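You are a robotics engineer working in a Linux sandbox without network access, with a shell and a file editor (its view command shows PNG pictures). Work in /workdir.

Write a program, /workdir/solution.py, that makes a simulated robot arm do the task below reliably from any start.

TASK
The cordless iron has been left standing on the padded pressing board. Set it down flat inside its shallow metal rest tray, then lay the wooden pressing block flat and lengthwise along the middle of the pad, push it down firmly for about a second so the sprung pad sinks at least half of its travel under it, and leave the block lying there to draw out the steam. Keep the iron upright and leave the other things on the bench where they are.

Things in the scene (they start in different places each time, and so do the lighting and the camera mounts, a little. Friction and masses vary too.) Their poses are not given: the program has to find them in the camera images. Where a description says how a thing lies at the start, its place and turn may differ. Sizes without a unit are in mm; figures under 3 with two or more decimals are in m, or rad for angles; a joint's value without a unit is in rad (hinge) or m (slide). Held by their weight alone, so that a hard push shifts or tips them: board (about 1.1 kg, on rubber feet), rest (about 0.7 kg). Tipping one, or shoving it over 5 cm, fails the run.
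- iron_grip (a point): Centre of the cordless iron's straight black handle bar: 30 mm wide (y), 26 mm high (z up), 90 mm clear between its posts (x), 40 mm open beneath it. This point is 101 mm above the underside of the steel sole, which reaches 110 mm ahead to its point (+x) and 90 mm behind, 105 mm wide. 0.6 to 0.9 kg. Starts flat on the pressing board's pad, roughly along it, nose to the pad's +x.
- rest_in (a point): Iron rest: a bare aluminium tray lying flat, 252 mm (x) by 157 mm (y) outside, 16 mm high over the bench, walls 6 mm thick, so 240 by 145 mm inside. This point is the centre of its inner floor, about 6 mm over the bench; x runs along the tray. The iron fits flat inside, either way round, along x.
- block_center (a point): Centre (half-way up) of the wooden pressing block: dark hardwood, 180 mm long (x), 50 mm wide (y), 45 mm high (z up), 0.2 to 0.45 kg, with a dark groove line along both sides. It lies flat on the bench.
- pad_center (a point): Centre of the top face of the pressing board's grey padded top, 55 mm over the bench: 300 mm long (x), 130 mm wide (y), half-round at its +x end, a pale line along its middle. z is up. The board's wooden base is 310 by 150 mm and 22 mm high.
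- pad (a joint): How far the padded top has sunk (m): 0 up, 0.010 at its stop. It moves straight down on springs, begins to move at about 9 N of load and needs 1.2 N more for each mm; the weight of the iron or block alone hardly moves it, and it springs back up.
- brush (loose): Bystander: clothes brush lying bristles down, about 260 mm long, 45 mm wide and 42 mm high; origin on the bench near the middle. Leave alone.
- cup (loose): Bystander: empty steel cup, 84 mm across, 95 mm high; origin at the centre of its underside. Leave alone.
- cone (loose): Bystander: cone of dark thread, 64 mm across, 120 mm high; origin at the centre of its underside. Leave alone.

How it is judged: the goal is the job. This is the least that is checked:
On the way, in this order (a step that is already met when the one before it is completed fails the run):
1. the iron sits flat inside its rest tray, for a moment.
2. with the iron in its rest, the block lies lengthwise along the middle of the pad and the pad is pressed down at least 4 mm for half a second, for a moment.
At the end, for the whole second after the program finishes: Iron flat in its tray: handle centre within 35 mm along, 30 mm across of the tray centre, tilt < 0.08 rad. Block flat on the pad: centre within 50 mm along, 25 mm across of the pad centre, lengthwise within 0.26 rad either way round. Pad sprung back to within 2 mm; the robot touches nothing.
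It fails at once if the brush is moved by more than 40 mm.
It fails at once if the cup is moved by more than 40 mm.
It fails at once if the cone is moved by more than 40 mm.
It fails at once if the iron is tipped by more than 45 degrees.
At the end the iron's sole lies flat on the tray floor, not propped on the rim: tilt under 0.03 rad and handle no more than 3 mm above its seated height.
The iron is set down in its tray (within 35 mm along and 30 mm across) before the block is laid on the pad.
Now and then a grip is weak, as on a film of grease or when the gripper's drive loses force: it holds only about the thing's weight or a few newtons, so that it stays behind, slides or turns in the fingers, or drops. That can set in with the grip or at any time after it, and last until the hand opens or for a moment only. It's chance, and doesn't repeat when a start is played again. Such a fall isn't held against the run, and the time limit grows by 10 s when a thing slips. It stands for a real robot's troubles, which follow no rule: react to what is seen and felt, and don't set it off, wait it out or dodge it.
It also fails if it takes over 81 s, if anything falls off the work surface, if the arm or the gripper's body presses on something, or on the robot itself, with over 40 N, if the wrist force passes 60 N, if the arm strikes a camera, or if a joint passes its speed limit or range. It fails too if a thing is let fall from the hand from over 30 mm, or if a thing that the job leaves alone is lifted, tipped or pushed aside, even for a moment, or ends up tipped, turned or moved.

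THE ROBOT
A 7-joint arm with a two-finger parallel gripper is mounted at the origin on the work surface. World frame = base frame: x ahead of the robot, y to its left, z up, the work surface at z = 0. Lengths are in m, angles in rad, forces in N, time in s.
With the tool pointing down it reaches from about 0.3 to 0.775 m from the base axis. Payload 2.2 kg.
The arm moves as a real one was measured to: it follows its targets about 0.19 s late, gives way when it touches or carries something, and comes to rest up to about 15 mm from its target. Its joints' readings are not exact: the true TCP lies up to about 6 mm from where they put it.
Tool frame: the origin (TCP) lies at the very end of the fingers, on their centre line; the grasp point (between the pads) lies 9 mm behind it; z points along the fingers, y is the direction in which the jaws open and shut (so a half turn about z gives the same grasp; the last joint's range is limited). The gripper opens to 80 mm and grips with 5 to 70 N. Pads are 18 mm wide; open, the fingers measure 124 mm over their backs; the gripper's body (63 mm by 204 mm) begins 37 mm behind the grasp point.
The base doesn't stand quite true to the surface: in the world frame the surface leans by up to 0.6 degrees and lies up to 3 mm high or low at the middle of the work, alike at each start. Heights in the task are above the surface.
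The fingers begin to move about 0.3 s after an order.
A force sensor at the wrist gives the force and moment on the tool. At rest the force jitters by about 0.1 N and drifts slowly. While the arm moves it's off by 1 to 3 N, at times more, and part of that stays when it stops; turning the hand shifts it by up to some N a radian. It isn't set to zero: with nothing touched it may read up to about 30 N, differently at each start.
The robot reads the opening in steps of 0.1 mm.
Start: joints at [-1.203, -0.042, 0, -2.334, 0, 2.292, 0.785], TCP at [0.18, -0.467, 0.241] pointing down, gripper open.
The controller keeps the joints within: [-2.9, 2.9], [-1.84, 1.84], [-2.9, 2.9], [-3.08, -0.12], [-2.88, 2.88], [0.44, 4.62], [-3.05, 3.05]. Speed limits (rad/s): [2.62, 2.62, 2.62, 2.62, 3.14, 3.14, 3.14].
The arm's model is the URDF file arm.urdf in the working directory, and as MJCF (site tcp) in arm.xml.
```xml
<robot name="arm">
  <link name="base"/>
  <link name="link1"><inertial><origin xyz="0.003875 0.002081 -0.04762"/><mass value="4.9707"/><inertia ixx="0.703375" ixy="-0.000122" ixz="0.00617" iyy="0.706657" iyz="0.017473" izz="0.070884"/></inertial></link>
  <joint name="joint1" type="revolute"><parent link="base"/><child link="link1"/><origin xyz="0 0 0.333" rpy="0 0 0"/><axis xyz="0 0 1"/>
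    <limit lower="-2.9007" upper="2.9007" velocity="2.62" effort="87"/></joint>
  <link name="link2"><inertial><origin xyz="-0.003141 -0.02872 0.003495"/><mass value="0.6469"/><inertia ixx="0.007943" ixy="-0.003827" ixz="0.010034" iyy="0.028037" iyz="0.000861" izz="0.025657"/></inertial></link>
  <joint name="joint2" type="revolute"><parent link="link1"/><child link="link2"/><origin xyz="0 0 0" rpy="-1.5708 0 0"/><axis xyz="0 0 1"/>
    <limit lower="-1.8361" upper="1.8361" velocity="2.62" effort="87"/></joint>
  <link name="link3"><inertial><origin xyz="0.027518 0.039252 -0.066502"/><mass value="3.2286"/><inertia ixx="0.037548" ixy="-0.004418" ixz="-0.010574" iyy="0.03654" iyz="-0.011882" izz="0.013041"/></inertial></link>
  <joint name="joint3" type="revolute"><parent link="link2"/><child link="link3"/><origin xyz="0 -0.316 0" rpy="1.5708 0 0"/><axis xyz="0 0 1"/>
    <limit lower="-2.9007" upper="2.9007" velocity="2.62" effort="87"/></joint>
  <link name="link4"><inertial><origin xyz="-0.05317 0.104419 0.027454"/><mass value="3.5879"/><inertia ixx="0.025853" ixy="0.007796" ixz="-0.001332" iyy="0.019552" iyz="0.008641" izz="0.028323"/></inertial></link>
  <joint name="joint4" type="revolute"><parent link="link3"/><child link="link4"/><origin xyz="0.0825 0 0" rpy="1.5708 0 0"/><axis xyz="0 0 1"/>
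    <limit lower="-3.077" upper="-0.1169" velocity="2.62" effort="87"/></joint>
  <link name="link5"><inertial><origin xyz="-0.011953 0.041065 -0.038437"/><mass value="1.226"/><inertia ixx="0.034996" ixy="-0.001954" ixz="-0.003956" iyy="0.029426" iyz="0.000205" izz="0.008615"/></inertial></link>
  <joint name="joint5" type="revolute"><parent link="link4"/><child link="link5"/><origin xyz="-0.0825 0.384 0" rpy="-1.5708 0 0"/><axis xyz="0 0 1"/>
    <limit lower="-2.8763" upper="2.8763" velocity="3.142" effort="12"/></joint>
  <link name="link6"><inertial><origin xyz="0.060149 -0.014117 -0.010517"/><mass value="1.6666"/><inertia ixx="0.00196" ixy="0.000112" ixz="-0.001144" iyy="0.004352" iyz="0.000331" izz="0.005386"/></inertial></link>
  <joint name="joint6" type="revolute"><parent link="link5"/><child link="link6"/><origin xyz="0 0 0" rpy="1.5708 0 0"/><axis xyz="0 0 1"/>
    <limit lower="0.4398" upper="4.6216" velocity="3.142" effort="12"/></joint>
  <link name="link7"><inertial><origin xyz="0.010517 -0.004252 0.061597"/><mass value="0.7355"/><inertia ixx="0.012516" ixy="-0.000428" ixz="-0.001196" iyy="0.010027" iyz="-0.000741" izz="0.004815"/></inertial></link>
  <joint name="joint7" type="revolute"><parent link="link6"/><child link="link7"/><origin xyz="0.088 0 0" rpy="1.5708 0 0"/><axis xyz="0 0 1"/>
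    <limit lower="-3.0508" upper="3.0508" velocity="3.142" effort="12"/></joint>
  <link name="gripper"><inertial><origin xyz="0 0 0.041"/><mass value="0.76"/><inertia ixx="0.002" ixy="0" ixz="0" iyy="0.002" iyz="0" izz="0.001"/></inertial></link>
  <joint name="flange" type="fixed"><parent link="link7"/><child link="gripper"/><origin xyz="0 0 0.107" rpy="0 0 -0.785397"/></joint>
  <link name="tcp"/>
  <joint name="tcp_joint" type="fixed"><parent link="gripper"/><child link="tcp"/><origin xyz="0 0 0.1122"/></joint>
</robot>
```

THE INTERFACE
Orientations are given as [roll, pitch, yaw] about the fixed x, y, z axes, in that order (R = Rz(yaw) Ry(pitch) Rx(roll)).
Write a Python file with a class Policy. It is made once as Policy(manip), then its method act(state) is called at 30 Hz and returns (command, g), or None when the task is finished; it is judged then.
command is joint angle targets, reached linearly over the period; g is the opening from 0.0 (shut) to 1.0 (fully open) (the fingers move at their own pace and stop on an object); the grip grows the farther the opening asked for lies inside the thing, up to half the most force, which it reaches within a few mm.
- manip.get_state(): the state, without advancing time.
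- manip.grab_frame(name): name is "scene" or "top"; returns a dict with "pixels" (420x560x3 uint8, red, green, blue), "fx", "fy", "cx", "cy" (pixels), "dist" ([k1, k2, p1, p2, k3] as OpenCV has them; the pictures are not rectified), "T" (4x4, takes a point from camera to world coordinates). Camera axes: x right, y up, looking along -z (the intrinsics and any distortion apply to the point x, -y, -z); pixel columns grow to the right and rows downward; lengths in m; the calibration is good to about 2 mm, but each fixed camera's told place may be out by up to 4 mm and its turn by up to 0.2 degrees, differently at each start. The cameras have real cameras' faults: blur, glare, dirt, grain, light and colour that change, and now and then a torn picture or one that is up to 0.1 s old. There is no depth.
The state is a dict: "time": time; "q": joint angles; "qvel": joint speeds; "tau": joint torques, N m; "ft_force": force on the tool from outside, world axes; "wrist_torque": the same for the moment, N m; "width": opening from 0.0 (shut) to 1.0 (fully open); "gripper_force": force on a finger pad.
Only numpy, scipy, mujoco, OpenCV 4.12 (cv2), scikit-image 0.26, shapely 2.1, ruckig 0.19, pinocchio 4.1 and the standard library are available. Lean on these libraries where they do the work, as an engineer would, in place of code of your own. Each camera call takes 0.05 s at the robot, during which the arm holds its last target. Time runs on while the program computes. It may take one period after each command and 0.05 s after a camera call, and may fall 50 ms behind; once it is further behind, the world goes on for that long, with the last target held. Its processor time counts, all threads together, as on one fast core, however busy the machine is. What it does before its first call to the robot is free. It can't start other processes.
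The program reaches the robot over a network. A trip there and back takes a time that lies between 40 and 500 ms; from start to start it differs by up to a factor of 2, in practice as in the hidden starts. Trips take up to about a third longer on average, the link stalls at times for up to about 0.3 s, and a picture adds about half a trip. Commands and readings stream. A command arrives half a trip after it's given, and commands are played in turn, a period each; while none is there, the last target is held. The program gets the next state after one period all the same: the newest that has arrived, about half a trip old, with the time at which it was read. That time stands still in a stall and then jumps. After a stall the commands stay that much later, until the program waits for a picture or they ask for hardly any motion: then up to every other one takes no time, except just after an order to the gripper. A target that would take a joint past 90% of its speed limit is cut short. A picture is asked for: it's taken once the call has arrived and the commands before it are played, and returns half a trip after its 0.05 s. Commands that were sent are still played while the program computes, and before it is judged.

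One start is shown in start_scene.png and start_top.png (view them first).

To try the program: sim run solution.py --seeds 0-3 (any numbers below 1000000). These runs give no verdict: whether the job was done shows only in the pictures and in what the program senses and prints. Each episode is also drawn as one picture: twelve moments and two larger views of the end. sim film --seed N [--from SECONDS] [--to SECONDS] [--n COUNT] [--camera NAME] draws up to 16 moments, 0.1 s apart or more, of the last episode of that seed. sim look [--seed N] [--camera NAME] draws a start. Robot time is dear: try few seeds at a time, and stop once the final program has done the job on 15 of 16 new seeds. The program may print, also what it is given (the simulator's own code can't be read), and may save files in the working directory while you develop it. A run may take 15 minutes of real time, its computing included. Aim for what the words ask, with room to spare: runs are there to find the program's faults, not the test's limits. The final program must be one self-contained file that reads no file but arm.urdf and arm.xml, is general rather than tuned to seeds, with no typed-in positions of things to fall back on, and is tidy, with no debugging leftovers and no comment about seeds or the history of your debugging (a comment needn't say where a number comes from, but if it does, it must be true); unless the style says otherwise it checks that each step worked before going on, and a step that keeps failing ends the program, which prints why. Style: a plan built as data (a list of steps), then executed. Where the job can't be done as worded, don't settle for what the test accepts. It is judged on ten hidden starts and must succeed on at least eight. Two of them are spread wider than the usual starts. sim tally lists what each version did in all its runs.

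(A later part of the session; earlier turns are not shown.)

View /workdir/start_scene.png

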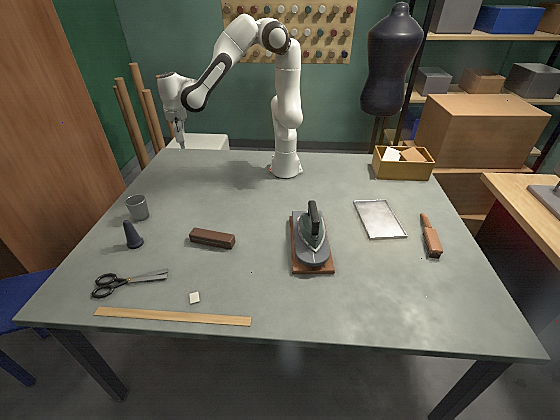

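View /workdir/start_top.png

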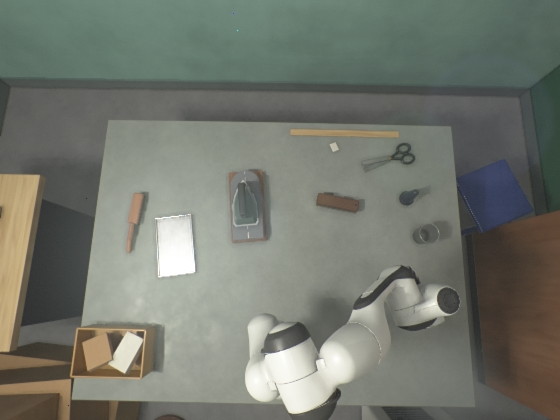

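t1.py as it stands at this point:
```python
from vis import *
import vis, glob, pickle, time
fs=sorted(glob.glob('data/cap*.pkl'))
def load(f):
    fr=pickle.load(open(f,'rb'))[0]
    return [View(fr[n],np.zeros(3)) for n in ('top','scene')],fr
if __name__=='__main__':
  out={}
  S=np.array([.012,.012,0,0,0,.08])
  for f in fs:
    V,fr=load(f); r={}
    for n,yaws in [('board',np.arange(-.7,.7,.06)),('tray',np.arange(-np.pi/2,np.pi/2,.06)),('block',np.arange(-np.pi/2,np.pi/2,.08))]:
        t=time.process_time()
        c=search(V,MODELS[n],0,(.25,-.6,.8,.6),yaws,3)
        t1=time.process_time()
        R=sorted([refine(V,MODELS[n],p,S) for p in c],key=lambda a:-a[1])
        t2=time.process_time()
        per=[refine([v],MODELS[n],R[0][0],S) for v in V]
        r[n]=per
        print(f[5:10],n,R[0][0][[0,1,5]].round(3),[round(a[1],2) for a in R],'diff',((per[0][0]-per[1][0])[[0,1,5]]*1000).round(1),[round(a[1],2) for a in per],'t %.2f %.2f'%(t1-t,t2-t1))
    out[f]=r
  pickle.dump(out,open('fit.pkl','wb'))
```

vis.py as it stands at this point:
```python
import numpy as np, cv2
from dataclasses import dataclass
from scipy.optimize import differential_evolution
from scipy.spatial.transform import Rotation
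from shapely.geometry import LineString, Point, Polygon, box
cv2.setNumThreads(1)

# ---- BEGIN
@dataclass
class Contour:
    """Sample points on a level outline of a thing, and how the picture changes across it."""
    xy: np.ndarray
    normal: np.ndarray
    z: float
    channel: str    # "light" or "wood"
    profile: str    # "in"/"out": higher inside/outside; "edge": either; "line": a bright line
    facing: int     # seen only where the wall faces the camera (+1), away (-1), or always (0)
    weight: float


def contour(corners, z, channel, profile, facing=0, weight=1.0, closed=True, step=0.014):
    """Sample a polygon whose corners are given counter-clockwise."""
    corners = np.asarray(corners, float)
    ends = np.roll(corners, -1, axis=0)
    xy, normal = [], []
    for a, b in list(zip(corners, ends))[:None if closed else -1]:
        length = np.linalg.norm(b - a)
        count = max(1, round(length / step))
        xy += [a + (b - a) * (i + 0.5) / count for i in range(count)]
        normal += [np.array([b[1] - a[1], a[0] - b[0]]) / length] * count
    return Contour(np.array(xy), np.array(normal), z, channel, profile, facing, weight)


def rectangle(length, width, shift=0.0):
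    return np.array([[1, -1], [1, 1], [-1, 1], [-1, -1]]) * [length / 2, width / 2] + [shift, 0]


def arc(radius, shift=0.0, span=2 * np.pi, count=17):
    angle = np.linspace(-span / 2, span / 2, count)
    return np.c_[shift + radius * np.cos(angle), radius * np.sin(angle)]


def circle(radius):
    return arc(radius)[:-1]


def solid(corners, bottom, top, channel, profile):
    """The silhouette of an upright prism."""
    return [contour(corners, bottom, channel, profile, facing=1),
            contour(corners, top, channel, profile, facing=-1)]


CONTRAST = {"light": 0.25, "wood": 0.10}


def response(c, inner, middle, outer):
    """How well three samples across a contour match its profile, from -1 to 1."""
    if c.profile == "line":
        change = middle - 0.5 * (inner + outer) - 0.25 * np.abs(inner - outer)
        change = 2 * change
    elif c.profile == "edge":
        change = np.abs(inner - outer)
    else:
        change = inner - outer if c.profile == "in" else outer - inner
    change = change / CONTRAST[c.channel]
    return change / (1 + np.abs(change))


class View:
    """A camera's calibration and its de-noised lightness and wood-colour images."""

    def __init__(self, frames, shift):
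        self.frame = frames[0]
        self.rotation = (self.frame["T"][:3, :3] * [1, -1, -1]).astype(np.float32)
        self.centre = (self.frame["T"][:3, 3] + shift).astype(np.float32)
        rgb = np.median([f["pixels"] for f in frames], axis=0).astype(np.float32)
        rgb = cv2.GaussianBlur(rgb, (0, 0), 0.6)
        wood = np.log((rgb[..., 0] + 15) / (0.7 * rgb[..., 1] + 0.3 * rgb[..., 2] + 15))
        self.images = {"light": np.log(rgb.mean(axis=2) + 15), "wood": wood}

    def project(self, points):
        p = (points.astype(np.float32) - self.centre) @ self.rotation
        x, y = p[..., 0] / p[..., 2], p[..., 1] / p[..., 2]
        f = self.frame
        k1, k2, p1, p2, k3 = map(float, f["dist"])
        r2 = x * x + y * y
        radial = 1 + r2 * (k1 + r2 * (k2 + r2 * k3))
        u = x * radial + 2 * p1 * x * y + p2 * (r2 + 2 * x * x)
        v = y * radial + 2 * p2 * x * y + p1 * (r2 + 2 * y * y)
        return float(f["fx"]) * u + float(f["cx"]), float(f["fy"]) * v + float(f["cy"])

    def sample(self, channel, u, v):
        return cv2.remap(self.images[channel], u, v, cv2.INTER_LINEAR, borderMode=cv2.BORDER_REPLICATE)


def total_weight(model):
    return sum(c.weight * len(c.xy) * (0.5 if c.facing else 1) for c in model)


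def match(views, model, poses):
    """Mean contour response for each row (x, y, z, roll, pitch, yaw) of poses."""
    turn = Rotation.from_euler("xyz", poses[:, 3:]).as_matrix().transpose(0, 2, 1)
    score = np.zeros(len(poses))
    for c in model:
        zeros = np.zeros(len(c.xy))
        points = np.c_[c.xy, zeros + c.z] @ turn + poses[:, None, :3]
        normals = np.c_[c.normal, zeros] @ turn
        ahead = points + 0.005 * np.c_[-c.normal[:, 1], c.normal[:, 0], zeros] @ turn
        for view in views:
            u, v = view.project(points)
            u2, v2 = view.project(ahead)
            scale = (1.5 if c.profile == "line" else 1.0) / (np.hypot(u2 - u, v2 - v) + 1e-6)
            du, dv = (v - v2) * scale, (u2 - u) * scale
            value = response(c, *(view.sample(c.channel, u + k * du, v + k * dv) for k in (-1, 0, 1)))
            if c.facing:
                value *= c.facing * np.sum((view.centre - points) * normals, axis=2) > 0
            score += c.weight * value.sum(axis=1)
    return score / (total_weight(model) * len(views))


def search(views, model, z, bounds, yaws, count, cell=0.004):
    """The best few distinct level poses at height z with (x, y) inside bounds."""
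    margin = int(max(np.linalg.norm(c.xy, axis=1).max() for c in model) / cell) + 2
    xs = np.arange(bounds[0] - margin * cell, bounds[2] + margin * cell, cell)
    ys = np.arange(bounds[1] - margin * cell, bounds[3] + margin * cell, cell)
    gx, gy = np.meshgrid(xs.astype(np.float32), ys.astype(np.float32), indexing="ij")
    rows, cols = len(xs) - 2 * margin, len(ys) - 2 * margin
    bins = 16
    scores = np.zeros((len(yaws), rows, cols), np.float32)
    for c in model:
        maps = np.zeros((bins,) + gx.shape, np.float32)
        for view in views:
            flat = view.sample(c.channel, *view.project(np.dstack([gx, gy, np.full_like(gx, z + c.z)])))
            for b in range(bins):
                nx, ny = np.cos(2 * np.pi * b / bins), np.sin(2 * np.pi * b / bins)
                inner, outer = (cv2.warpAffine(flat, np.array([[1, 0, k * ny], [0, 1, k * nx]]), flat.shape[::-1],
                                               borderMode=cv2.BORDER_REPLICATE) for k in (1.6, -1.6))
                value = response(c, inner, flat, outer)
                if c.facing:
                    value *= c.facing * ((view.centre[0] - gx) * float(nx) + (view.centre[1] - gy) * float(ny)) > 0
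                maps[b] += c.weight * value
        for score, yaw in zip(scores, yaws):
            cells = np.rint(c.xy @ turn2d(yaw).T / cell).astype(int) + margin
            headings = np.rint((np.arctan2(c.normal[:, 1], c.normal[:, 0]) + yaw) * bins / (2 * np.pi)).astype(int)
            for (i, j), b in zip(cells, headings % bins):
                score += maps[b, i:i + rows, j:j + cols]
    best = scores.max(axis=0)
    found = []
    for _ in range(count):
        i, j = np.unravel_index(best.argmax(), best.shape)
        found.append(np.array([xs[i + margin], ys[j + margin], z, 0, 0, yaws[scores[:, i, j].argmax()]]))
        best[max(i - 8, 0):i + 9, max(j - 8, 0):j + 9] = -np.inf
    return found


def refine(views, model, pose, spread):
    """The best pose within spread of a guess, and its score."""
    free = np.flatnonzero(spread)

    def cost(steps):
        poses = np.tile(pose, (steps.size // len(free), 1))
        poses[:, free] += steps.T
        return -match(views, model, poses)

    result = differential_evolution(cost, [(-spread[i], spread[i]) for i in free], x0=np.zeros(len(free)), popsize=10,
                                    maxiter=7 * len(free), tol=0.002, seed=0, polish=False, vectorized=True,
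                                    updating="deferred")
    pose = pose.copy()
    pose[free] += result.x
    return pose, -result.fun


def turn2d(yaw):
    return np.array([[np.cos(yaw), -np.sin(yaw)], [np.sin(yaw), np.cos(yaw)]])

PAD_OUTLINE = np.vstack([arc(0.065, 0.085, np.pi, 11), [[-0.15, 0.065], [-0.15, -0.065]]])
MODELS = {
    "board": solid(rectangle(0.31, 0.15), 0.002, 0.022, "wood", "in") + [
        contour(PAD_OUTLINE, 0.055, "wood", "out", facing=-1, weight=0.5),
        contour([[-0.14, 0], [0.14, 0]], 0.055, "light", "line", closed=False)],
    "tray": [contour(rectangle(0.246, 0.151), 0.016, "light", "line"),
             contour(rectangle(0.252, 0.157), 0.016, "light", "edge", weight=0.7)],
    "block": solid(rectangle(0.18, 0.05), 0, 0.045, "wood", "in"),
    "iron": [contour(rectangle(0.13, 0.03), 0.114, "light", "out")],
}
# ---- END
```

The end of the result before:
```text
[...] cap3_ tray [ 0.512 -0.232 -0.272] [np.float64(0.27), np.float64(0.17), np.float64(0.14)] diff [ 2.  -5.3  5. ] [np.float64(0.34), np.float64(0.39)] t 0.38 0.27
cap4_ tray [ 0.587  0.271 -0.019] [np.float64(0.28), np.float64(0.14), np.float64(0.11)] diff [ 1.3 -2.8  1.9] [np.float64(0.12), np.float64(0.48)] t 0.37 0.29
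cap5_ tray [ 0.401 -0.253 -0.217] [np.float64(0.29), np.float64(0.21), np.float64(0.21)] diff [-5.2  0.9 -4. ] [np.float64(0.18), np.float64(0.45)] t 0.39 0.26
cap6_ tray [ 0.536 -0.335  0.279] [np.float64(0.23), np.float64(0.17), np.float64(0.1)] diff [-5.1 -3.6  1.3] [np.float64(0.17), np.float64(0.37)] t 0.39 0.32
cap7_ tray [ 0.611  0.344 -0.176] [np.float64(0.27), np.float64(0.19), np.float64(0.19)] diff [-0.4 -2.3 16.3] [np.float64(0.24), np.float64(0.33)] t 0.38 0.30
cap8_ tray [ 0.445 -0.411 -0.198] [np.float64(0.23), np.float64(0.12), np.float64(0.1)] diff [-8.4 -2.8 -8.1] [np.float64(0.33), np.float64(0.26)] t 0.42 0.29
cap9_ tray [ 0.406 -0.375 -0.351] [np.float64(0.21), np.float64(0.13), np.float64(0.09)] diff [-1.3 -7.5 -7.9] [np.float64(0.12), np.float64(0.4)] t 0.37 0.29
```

```bash
cd /workdir; cat > t2.py <<'E'
from t1 import *
fit=pickle.load(open('fit.pkl','rb'))
def ortho(v,fr,pose,z,L=.19,W=.1,res=.0007):
    X,Y=np.meshgrid(np.arange(L,-L,-res),np.arange(W,-W,-res),indexing='ij')
    P=np.dstack([X,Y,X*0+z])@Rotation.from_euler('xyz',pose[3:]).as_matrix().T+pose[:3]
    im=np.mean([f['pixels'] for f in fr],0).astype('f4')
    o=cv2.remap(im,*v.project(P),cv2.INTER_CUBIC)
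    return o/np.median(o.reshape(-1,3),0)*120
def grid(o,L=.19,W=.1,res=.0007):
    o=np.clip(o,0,255).astype('u1').copy()
    for x in np.arange(-.18,.181,.02):
        for y in np.arange(-.08,.081,.02):
            cv2.circle(o,(round((W-y)/res),round((L-x)/res)),2 if abs(x)<1e-6 or abs(y)<1e-6 else 1,(255,0,0),-1)
    return o
if __name__=='__main__':
  acc={}
  for f in fs:
    V,fr=load(f)
    b=fit[f]['board'][0][0]
    c=search(V[:1],MODELS['iron'],.055,(b[0]-.08,b[1]-.04,b[0]+.08,b[1]+.04),b[5]+np.arange(-.3,.3,.05),1)[0]
    p,s=refine(V[:1],MODELS['iron'],c,np.array([.012,.012,0,0,0,.08]))
    print(f,p.round(3),s)
    for k,n in enumerate(['top','scene']):
        for name,z in [('board',.022),('board',.055),('tray',.016),('block',.045)]:
            acc.setdefault((n,name,z),[]).append(ortho(V[k],fr[n],fit[f][name][k][0],z))
        pp=p+fit[f]['board'][k][0]-b
        for z in (.012,.114): acc.setdefault((n,'iron',z),[]).append(ortho(V[k],fr[n],pp,z))
  cv2.imwrite('pics/z.png',np.vstack([np.hstack([grid(np.mean(v,0)) for k,v in acc.items() if k[0]==n]) for n in ('top','scene')])[...,::-1])
E
python3 t2.py
```

View /workdir/pics/z.png

```text
data/cap0_1070.pkl [0.558 0.138 0.055 0.    0.    0.211] 0.4499870647083629
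data/cap10_4180.pkl [ 0.581 -0.074  0.055  0.     0.    -0.204] 0.29944666949185456
data/cap11_4174.pkl [ 0.497 -0.118  0.055  0.     0.    -0.116] 0.4425375678322532
data/cap12_4177.pkl [ 0.477 -0.069  0.055  0.     0.    -0.288] 0.3340986425226385
data/cap13_4183.pkl [ 0.44   0.094  0.055  0.     0.    -0.039] 0.20925597711042923
data/cap14_5366.pkl [ 0.547  0.065  0.055  0.     0.    -0.022] 0.3160487305034291
data/cap15_5369.pkl [ 0.487 -0.03   0.055  0.     0.    -0.25 ] 0.4317863637750799
data/cap1_1069.pkl [ 0.584 -0.067  0.055  0.     0.    -0.305] 0.47646626559170807
data/cap2_1742.pkl [ 0.519 -0.077  0.055  0.     0.     0.019] 0.4084340875799006
data/cap3_1738.pkl [ 0.581 -0.035  0.055  0.     0.    -0.276] 0.46659590981223364
data/cap4_1740.pkl [ 0.686 -0.004  0.055  0.     0.    -0.266] 0.42040096629749646
data/cap5_1743.pkl [ 0.492  0.103  0.055  0.     0.    -0.187] 0.45863719419999555
data/cap6_2932.pkl [ 0.598  0.096  0.055  0.     0.    -0.091] 0.49441649697043677
data/cap7_2935.pkl [ 0.469  0.012  0.055  0.     0.    -0.086] 0.4766033779491078
data/cap8_2938.pkl [0.556 0.095 0.055 0.    0.    0.127] 0.4564416625282981
data/cap9_2941.pkl [ 0.523 -0.114  0.055  0.     0.     0.26 ] 0.3861230503429066
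```

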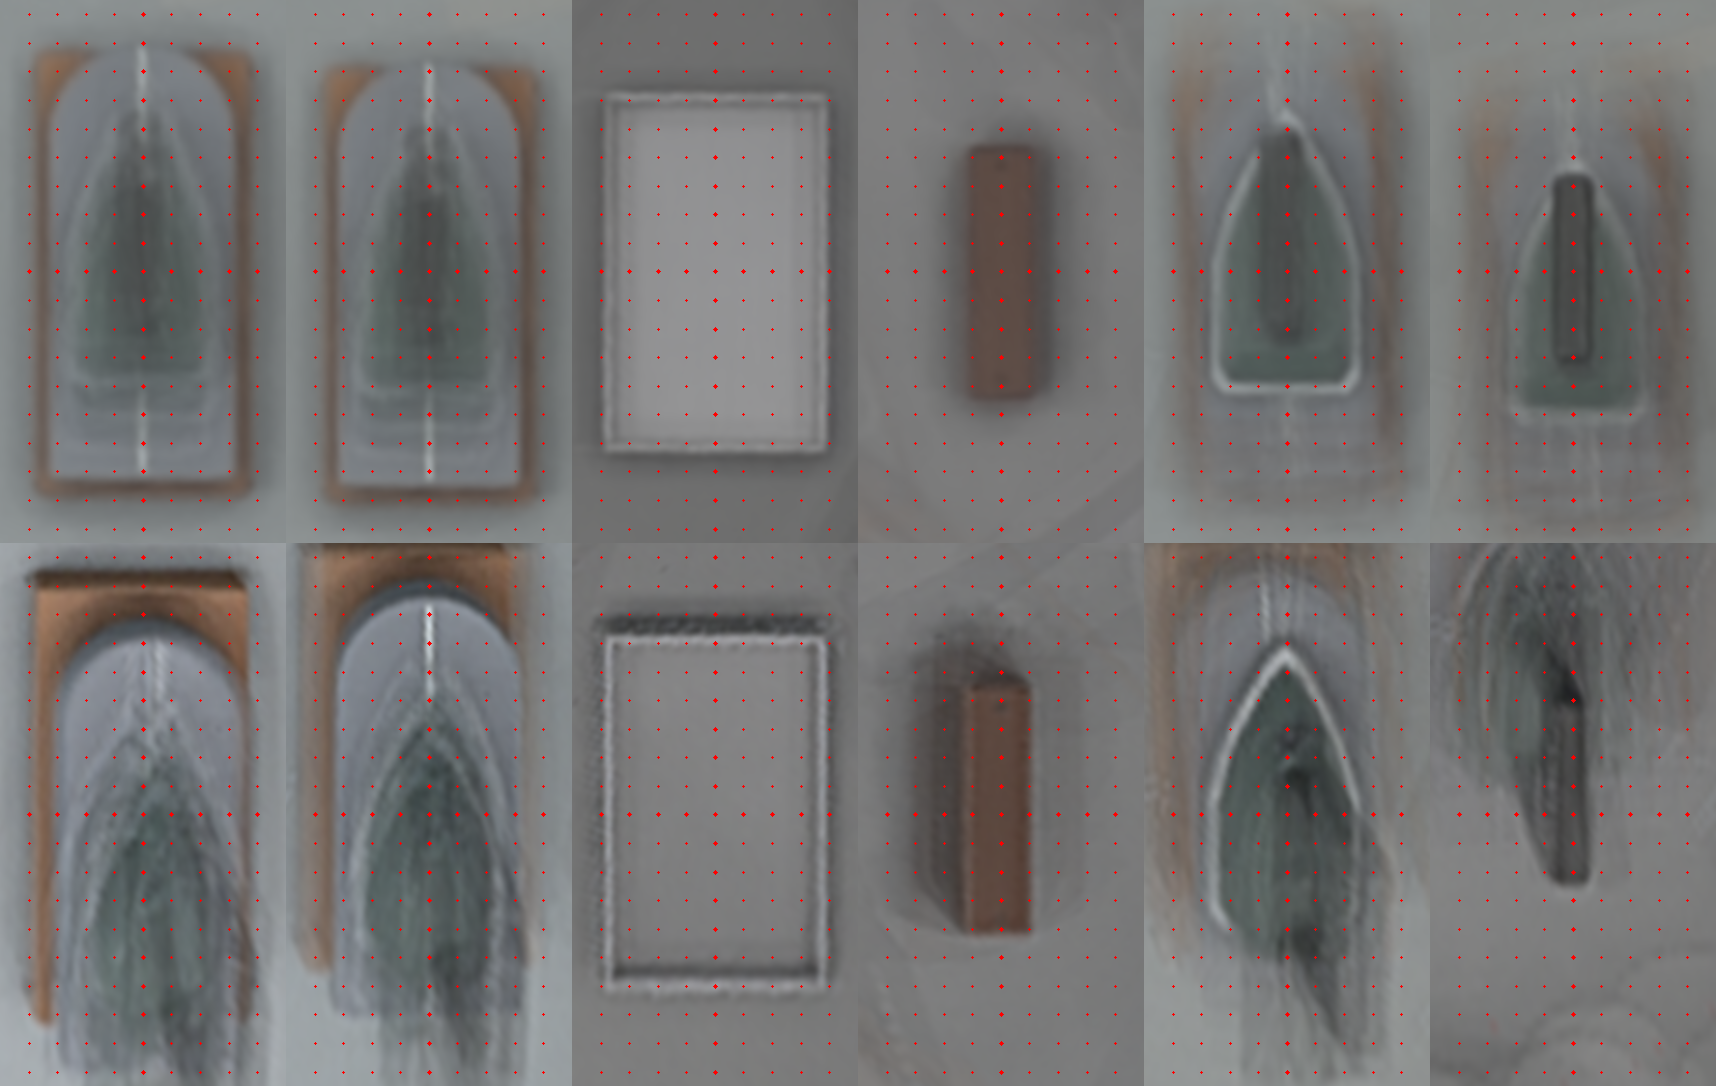

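```bash
cd /workdir; python3 - <<'E'
s=open('vis.py').read()
a=s.index('PAD_OUTLINE'); 
s=s[:a]+'''PAD_OUTLINE = np.vstack([arc(0.065, 0.085, np.pi, 11), [[-0.15, 0.065], [-0.15, -0.065]]])
SKIRT_LEFT = np.array([[0.106, 0], [0.08, 0.018], [0.06, 0.030], [0.04, 0.039], [0.02, 0.045], [0, 0.049],
                       [-0.03, 0.050], [-0.074, 0.048], [-0.084, 0.040]])
SKIRT = np.vstack([SKIRT_LEFT, SKIRT_LEFT[:0:-1] * [1, -1]])
MODELS = {
    "board": solid(rectangle(0.31, 0.15), 0.008, 0.022, "wood", "in") + [
        contour(PAD_OUTLINE, 0.055, "wood", "out", facing=-1, weight=0.5),
        contour([[-0.14, 0], [0.14, 0]], 0.055, "light", "line", closed=False, weight=1.5)],
    "tray": [contour(rectangle(0.246, 0.151), 0.016, "light", "line"),
             contour(rectangle(0.252, 0.157), 0.016, "light", "edge", weight=0.7)],
    "block": solid(rectangle(0.18, 0.05), 0, 0.045, "wood", "in") + solid(rectangle(0.18, 0.05), 0, 0.045, "light", "out"),
    "iron": [contour(SKIRT, 0.015, "light", "line"), contour(rectangle(0.132, 0.03), 0.111, "light", "out")],
    "cup": [contour(circle(0.041), 0.095, "light", "line"), contour(circle(0.042), 0.095, "light", "edge"),
            contour(circle(0.040), 0, "light", "out", facing=1)],
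    "cone": [contour(circle(0.032), 0, "light", "out", facing=1), contour(circle(0.022), 0.06, "light", "out"),
             contour(circle(0.012), 0.12, "light", "out", facing=-1)],
}
# ---- END
'''
s=s.replace('''(1.5 if c.profile == "line" else 1.0)''','''(1.5 if c.profile == "line" or c.channel == "wood" else 1.0)''')
open('vis.py','w').write(s)
E
cat > t3.py <<'E'
from t1 import *
out={}
S=np.array([.012,.012,0,0,0,.08])
tiles=[]
for f in fs:
    V,fr=load(f); r={}
    for n,yaws in [('board',np.arange(-.7,.7,.06)),('tray',np.arange(-np.pi/2,np.pi/2,.06)),('block',np.arange(-np.pi/2,np.pi/2,.08)),('iron',np.arange(-1,1,.06)),('cup',np.zeros(1)),('cone',np.zeros(1))]:
        c=search(V,MODELS[n],.055*(n=='iron'),(.25,-.75,.8,.75),yaws,8 if n=='block' else 3)
        SS=S*[1,1,1,1,1,n[0]!='c']
        R=sorted([refine(V,MODELS[n],p,SS) for p in c],key=lambda a:-a[1])
        per=[refine([v],MODELS[n],R[0][0],SS) for v in V]
        r[n]=per
        oth=[a for a in R if np.linalg.norm(a[0][:2]-R[0][0][:2])>.12][:2]
        print(f[5:10],n,R[0][0][[0,1,5]].round(3),'%.2f'%R[0][1],'diff',((per[0][0]-per[1][0])[[0,1,5]]*1000).round(1),np.round([a[1] for a in per],2),'other',[(a[0][:2].round(2).tolist(),round(float(a[1]),2)) for a in oth])
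    out[f]=r
pickle.dump(out,open('fit.pkl','wb'))
E
python3 t3.py | sort -k2,2 -s
cat > t4.py <<'E'
from t2 import *
acc={}
for f in fs:
    V,fr=load(f)
    for k,n in enumerate(['top','scene']):
        for name,z in [('board',.022),('board',.055),('block',.045),('iron',.015),('iron',.111),('cup',.095),('cone',0.06)]:
            acc.setdefault((n,name,z),[]).append(ortho(V[k],fr[n],fit[f][name][k][0],z))
cv2.imwrite('pics/z.png',np.vstack([np.hstack([grid(np.mean(v,0)) for k,v in acc.items() if k[0]==n]) for n in ('top','scene')])[...,::-1])
E
python3 t4.py
```

View /workdir/pics/z.png

```text
cap0_ block [ 0.48  -0.321  0.322] 0.39 diff [-11.9   5.  -11. ] [0.44 0.5 ] other [([0.67, 0.11], 0.24), ([0.5, 0.62], 0.23)]
cap10 block [ 0.368 -0.323 -0.632] 0.43 diff [-11.8   0.9  14.5] [0.47 0.51] other [([0.59, 0.61], 0.33), ([0.68, -0.03], 0.31)]
cap11 block [ 0.473 -0.28  -0.471] 0.50 diff [-9.1 -5.  -3.6] [0.57 0.6 ] other [([0.54, 0.58], 0.31), ([0.58, -0.07], 0.29)]
cap12 block [ 0.393 -0.423 -0.842] 0.41 diff [-7.7  0.9 13.8] [0.35 0.51] other [([0.52, 0.59], 0.29), ([0.59, -0.05], 0.27)]
cap13 block [ 0.44  -0.282 -0.172] 0.56 diff [-1.2 -2.7 17.9] [0.49 0.65] other [([0.56, 0.63], 0.29), ([0.61, 0.06], 0.27)]
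cap14 block [ 0.584 -0.259  1.362] 0.49 diff [-5.7  0.4 11.1] [0.4  0.64] other [([0.54, 0.64], 0.33), ([0.58, 0.66], 0.27)]
cap15 block [ 0.384 -0.337  0.097] 0.48 diff [-11.4  -2.   13.8] [0.52 0.48] other [([0.52, 0.64], 0.3), ([0.44, 0.04], 0.26)]
cap1_ block [ 0.456  0.34  -1.057] 0.42 diff [10.1 -2.  10.7] [0.4  0.56] other [([0.51, 0.58], 0.33), ([0.54, 0.57], 0.31)]
cap2_ block [ 0.568  0.252 -0.669] 0.56 diff [-2.5 -1.6 11.3] [0.49 0.64] other [([0.52, 0.61], 0.36), ([0.5, 0.61], 0.32)]
cap3_ block [ 0.566  0.379 -0.96 ] 0.55 diff [ 3.3 -3.8  4. ] [0.48 0.63] other [([0.53, 0.59], 0.31), ([0.5, 0.59], 0.26)]
cap4_ block [ 0.475 -0.383  0.956] 0.50 diff [ -5.3   1.  -18.4] [0.53 0.53] other [([0.58, 0.6], 0.3), ([0.55, 0.6], 0.27)]
cap5_ block [ 0.518  0.303 -0.874] 0.57 diff [ -2.7   1.7 -10.8] [0.54 0.61] other [([0.49, 0.62], 0.32), ([0.6, 0.04], 0.3)]
cap6_ block [0.588 0.415 0.785] 0.43 diff [ -6.4  -3.3 -20.7] [0.53 0.39] other [([0.64, 0.04], 0.3), ([0.46, 0.62], 0.28)]
cap7_ block [ 0.544 -0.421 -1.426] 0.60 diff [ 0.2 -2.4 -8.2] [0.57 0.63] other [([0.54, 0.6], 0.3), ([0.51, 0.59], 0.27)]
cap8_ block [ 0.456  0.398 -1.195] 0.54 diff [-11.6   0.5  -1.8] [0.6  0.67] other [([0.52, 0.58], 0.3), ([0.62, 0.06], 0.24)]
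cap9_ block [ 0.557  0.252 -1.619] 0.60 diff [ 5.6 -1.4 11. ] [0.6  0.66] other [([0.55, 0.59], 0.34), ([0.51, 0.58], 0.28)]
cap0_ board [0.591 0.148 0.225] 0.26 diff [ -8.5   8.1 -10. ] [0.48 0.24] other [([0.42, 0.67], 0.12)]
cap10 board [ 0.614 -0.074 -0.166] 0.37 diff [-1.7  1.3 -8.7] [0.44 0.31] other [([0.76, -0.1], 0.2)]
cap11 board [ 0.512 -0.114 -0.165] 0.30 diff [-9.6 -7.2 31.9] [0.41 0.29] other []
cap12 board [ 0.519 -0.085 -0.239] 0.29 diff [-6.6  3.1 -4. ] [0.31 0.29] other []
cap13 board [ 0.486  0.09  -0.114] 0.29 diff [-2.8 -2.8 40.9] [0.28 0.32] other []
cap14 board [0.549 0.052 0.171] 0.33 diff [-2.8 -1.6  3.6] [0.36 0.31] other []
cap15 board [ 0.5   -0.027 -0.227] 0.33 diff [-10.    4.5  -8.5] [0.41 0.26] other []
cap1_ board [ 0.581 -0.066 -0.248] 0.36 diff [ 8.9  1.6 -6.7] [0.48 0.3 ] other []
cap2_ board [ 0.567 -0.074  0.044] 0.35 diff [-3.1 -3.1  2.2] [0.38 0.37] other [([0.7, -0.07], 0.19)]
cap3_ board [ 0.587 -0.038 -0.203] 0.35 diff [ 1.1 -4.4 16.7] [0.44 0.31] other []
cap4_ board [ 0.692 -0.001 -0.208] 0.32 diff [ 2.8 -2.7  8.9] [0.38 0.29] other []
cap5_ board [ 0.543  0.101 -0.111] 0.35 diff [-6.5  2.2  3.3] [0.31 0.41] other []
cap6_ board [ 0.574  0.098 -0.051] 0.39 diff [-11.   -2.3 -21.8] [0.32 0.48] other []
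cap7_ board [ 0.501  0.004 -0.137] 0.29 diff [-3.2 -3.7 14.9] [0.36 0.27] other []
cap8_ board [0.546 0.094 0.139] 0.34 diff [-13.9  -1.8  -5.9] [0.48 0.24] other []
cap9_ board [ 0.524 -0.122  0.147] 0.31 diff [-5.6 -3.3 -5.4] [0.33 0.32] other [([0.5, 0.02], 0.17)]
cap0_ cone [0.634 0.159 0.   ] 0.24 diff [ 0.8 10.4  0. ] [0.36 0.24] other [([0.59, -0.52], 0.23)]
cap10 cone [ 0.608 -0.538  0.   ] 0.39 diff [-11.1  -2.    0. ] [0.54 0.39] other [([0.65, -0.09], 0.29), ([0.43, -0.08], 0.24)]
cap11 cone [ 0.57  -0.564  0.   ] 0.37 diff [-11.4  -3.8   0. ] [0.42 0.47] other [([0.53, -0.14], 0.31), ([0.5, -0.14], 0.29)]
cap12 cone [ 0.566 -0.603  0.   ] 0.38 diff [-9.6  1.4  0. ] [0.38 0.51] other [([0.54, -0.09], 0.29), ([0.37, -0.07], 0.25)]
cap13 cone [ 0.611 -0.567  0.   ] 0.45 diff [-0.6 -1.2  0. ] [0.38 0.52] other [([0.46, 0.09], 0.26), ([0.5, 0.09], 0.21)]
cap14 cone [ 0.595 -0.57   0.   ] 0.46 diff [-8.4 -0.6  0. ] [0.49 0.52] other [([0.58, 0.07], 0.32), ([0.38, 0.04], 0.28)]
cap15 cone [ 0.597 -0.566  0.   ] 0.41 diff [-7.5 -3.5  0. ] [0.47 0.43] other [([0.55, -0.05], 0.26), ([0.42, -0.29], 0.24)]
cap1_ cone [ 0.63  -0.586  0.   ] 0.45 diff [2.  2.4 0. ] [0.38 0.53] other [([0.66, -0.08], 0.26), ([0.5, 0.27], 0.24)]
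cap2_ cone [ 0.549 -0.527  0.   ] 0.40 diff [-8.7 -4.7  0. ] [0.47 0.42] other [([0.55, -0.09], 0.31), ([0.6, -0.08], 0.26)]
cap3_ cone [ 0.594 -0.57   0.   ] 0.40 diff [-6.  -8.5  0. ] [0.42 0.5 ] other [([0.64, -0.05], 0.29), ([0.47, 0.58], 0.26)]
cap4_ cone [ 0.593 -0.59   0.   ] 0.42 diff [-10.4  -0.2   0. ] [0.44 0.52] other [([0.76, -0.02], 0.26), ([0.79, -0.53], 0.24)]
cap5_ cone [ 0.567 -0.604  0.   ] 0.38 diff [-9.4  2.6  0. ] [0.35 0.56] other [([0.67, 0.02], 0.24), ([0.47, 0.1], 0.24)]
cap6_ cone [ 0.559 -0.548  0.   ] 0.39 diff [-8.6 -3.7  0. ] [0.4  0.47] other [([0.62, 0.11], 0.26), ([0.68, 0.1], 0.24)]
cap7_ cone [ 0.601 -0.562  0.   ] 0.48 diff [-2.5 -2.7  0. ] [0.48 0.49] other [([0.54, 0.01], 0.27), ([0.5, -0.01], 0.24)]
cap8_ cone [ 0.55  -0.592  0.   ] 0.39 diff [-14.1  -4.8   0. ] [0.44 0.51] other [([0.59, 0.11], 0.33), ([0.52, 0.11], 0.28)]
cap9_ cone [ 0.598 -0.556  0.   ] 0.41 diff [-3.8 -4.2  0. ] [0.39 0.48] other [([0.47, -0.13], 0.29), ([0.56, 0.18], 0.23)]
cap0_ cup [ 0.467 -0.549  0.   ] 0.17 diff [-11.4   2.2   0. ] [0.23 0.27] other [([0.51, 0.14], 0.14), ([0.59, 0.15], 0.12)]
cap10 cup [ 0.505 -0.565  0.   ] 0.27 diff [-11.1   0.1   0. ] [0.42 0.33] other [([0.59, -0.08], 0.16)]
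cap11 cup [ 0.45  -0.556  0.   ] 0.24 diff [-10.   -5.8   0. ] [0.21 0.34] other [([0.49, -0.12], 0.16)]
cap12 cup [ 0.405 -0.611  0.   ] 0.31 diff [-10.5  -0.3   0. ] [0.22 0.51] other [([0.57, -0.61], 0.13), ([0.48, -0.08], 0.13)]
cap13 cup [ 0.437 -0.54   0.   ] 0.30 diff [ 1.9 -1.6  0. ] [0.27 0.33] other [([0.61, -0.58], 0.13), ([0.61, 0.63], 0.1)]
cap14 cup [ 0.484 -0.585  0.   ] 0.30 diff [-6.  -1.4  0. ] [0.34 0.36] other [([0.49, 0.06], 0.16)]
cap15 cup [ 0.493 -0.577  0.   ] 0.31 diff [-8.2 -0.4  0. ] [0.45 0.26] other [([0.44, -0.03], 0.14)]
cap1_ cup [ 0.464 -0.543  0.   ] 0.25 diff [9.5 0.7 0. ] [0.29 0.33] other [([0.58, -0.08], 0.13), ([0.78, -0.53], 0.13)]
cap2_ cup [ 0.476 -0.614  0.   ] 0.25 diff [  0.4 -10.9   0. ] [0.31 0.31] other [([0.78, -0.54], 0.17), ([0.44, -0.1], 0.14)]
cap3_ cup [ 0.424 -0.535  0.   ] 0.27 diff [-1.3 -8.3  0. ] [0.31 0.38] other [([0.58, 0.59], 0.15), ([0.59, -0.04], 0.13)]
cap4_ cup [ 0.457 -0.593  0.   ] 0.26 diff [-5.7  0.1  0. ] [0.18 0.4 ] other [([0.79, 0.0], 0.15), ([0.59, -0.59], 0.14)]
cap5_ cup [ 0.468 -0.553  0.   ] 0.33 diff [-4.2  5.2  0. ] [0.29 0.4 ] other [([0.44, 0.11], 0.13)]
cap6_ cup [0.573 0.095 0.   ] 0.17 diff [-0.8 -7.5  0. ] [0.15 0.23] other [([0.56, -0.56], 0.13)]
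cap7_ cup [ 0.451 -0.551  0.   ] 0.29 diff [ 2.9 -4.1  0. ] [0.3  0.32] other [([0.5, 0.01], 0.16), ([0.78, -0.54], 0.15)]
cap8_ cup [ 0.451 -0.571  0.   ] 0.28 diff [-10.  -6.   0.] [0.3  0.46] other [([0.47, 0.35], 0.15)]
cap9_ cup [ 0.432 -0.571  0.   ] 0.30 diff [ 1. -6.  0.] [0.31 0.35] other [([0.55, 0.2], 0.17), ([0.52, -0.13], 0.17)]
cap0_ iron [0.579 0.134 0.209] 0.17 diff [ -0.2   7.9 -81.6] [0.14 0.4 ] other [([0.71, 0.49], 0.1)]
cap10 iron [ 0.586 -0.071 -0.214] 0.15 diff [-16.1  -2.3   1.5] [0.31 0.39] other []
cap11 iron [ 0.496 -0.118 -0.154] 0.12 diff [-11.   -7.2  32.9] [0.48 0.24] other [([0.64, -0.19], 0.1), ([0.68, -0.48], 0.09)]
cap12 iron [ 0.492 -0.069 -0.278] 0.23 diff [-12.8  -0.3   1.3] [0.25 0.41] other [([0.68, -0.51], 0.12)]
cap13 iron [ 0.441  0.103 -0.194] 0.26 diff [-10.5  -1.2  37.3] [0.28 0.38] other [([0.71, -0.48], 0.1)]
cap14 iron [0.546 0.051 0.243] 0.28 diff [-12.9   1.    0.1] [0.37 0.48] other [([0.72, -0.46], 0.08)]
cap15 iron [ 0.502 -0.031 -0.238] 0.22 diff [-14.4   0.4   3.4] [0.42 0.4 ] other [([0.7, -0.48], 0.09)]
cap1_ iron [ 0.586 -0.067 -0.285] 0.44 diff [-1.7  0.6 -0.1] [0.43 0.46] other [([0.74, -0.49], 0.12)]
cap2_ iron [ 0.522 -0.076 -0.043] 0.26 diff [-11.9  -3.7 -10.4] [0.33 0.47] other [([0.7, 0.51], 0.11)]
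cap3_ iron [ 0.586 -0.032 -0.254] 0.26 diff [-7.7 -4.  -4.2] [0.43 0.43] other [([0.63, 0.5], 0.12)]
cap4_ iron [ 0.692 -0.002 -0.247] 0.27 diff [-8.6 -2.3 20.1] [0.33 0.42] other [([0.25, -0.43], 0.09), ([0.73, -0.48], 0.08)]
cap5_ iron [ 0.496  0.105 -0.169] 0.30 diff [-13.5   1.4  -1.7] [0.41 0.41] other []
cap6_ iron [ 0.612  0.098 -0.067] 0.33 diff [-11.5  -1.9   6.5] [0.37 0.56] other []
cap7_ iron [ 0.473  0.014 -0.101] 0.30 diff [-8.8 -4.5 -4.6] [0.44 0.48] other [([0.7, -0.48], 0.1)]
cap8_ iron [0.575 0.096 0.121] 0.24 diff [-11.6  -1.8  -2.4] [0.25 0.4 ] other [([0.68, -0.5], 0.12)]
cap9_ iron [ 0.525 -0.113  0.213] 0.40 diff [ -7.2  -2.2 -13.7] [0.39 0.47] other []
cap0_ tray [0.525 0.387 0.035] 0.19 diff [-7.2 -2.8 -1.5] [0.2  0.36] other [([0.81, -0.69], 0.14)]
cap10 tray [0.494 0.282 0.034] 0.22 diff [-6.9  2.1  1.5] [0.32 0.26] other [([0.57, 0.7], 0.13), ([0.8, 0.7], 0.12)]
cap11 tray [ 0.55   0.333 -0.125] 0.24 diff [-2.2  5.2 -4.6] [0.21 0.34] other [([0.44, 0.71], 0.19), ([0.4, 0.71], 0.19)]
cap12 tray [0.523 0.443 0.013] 0.28 diff [-3.5  4.   2.3] [0.16 0.53] other [([0.56, 0.7], 0.17), ([0.61, 0.7], 0.17)]
cap13 tray [0.432 0.481 0.258] 0.27 diff [-1.1  3.6 12.5] [0.3  0.31] other [([0.66, 0.71], 0.17), ([0.62, 0.71], 0.16)]
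cap14 tray [0.447 0.707 0.015] 0.16 diff [  3.8   5.7 -21.5] [0.15 0.25] other []
cap15 tray [0.467 0.465 0.273] 0.26 diff [-2.2  4.1  3.3] [0.29 0.34] other [([0.46, 0.7], 0.14)]
cap1_ tray [0.358 0.711 0.002] 0.20 diff [ 3.8  0.6 -5.8] [0.18 0.21] other [([0.48, 0.71], 0.2)]
cap2_ tray [ 0.525 -0.286  0.016] 0.25 diff [-1.8 -2.5 17.1] [0.31 0.23] other [([0.47, 0.7], 0.2), ([0.51, 0.7], 0.19)]
cap3_ tray [0.455 0.708 0.007] 0.22 diff [-4.8  3.   1.5] [0.19 0.27] other []
cap4_ tray [ 0.587  0.27  -0.022] 0.28 diff [ 1.2 -2.8  2.2] [0.12 0.48] other [([0.26, 0.7], 0.22), ([0.33, 0.71], 0.19)]
cap5_ tray [0.541 0.703 0.021] 0.19 diff [-12.4   6.9 -21.8] [0.17 0.31] other []
cap6_ tray [0.391 0.702 0.01 ] 0.20 diff [  9.3   3.8 -15.3] [0.18 0.24] other []
cap7_ tray [ 0.611  0.344 -0.179] 0.27 diff [-0.  -2.4 16.6] [0.24 0.33] other [([0.4, 0.71], 0.17), ([0.46, 0.71], 0.16)]
cap8_ tray [ 0.445 -0.411 -0.198] 0.23 diff [-8.5 -2.8 -4.7] [0.33 0.26] other [([0.47, 0.7], 0.13), ([0.51, 0.7], 0.13)]
cap9_ tray [0.556 0.709 0.008] 0.21 diff [-10.9   0.2 -12.5] [0.16 0.27] other []
```

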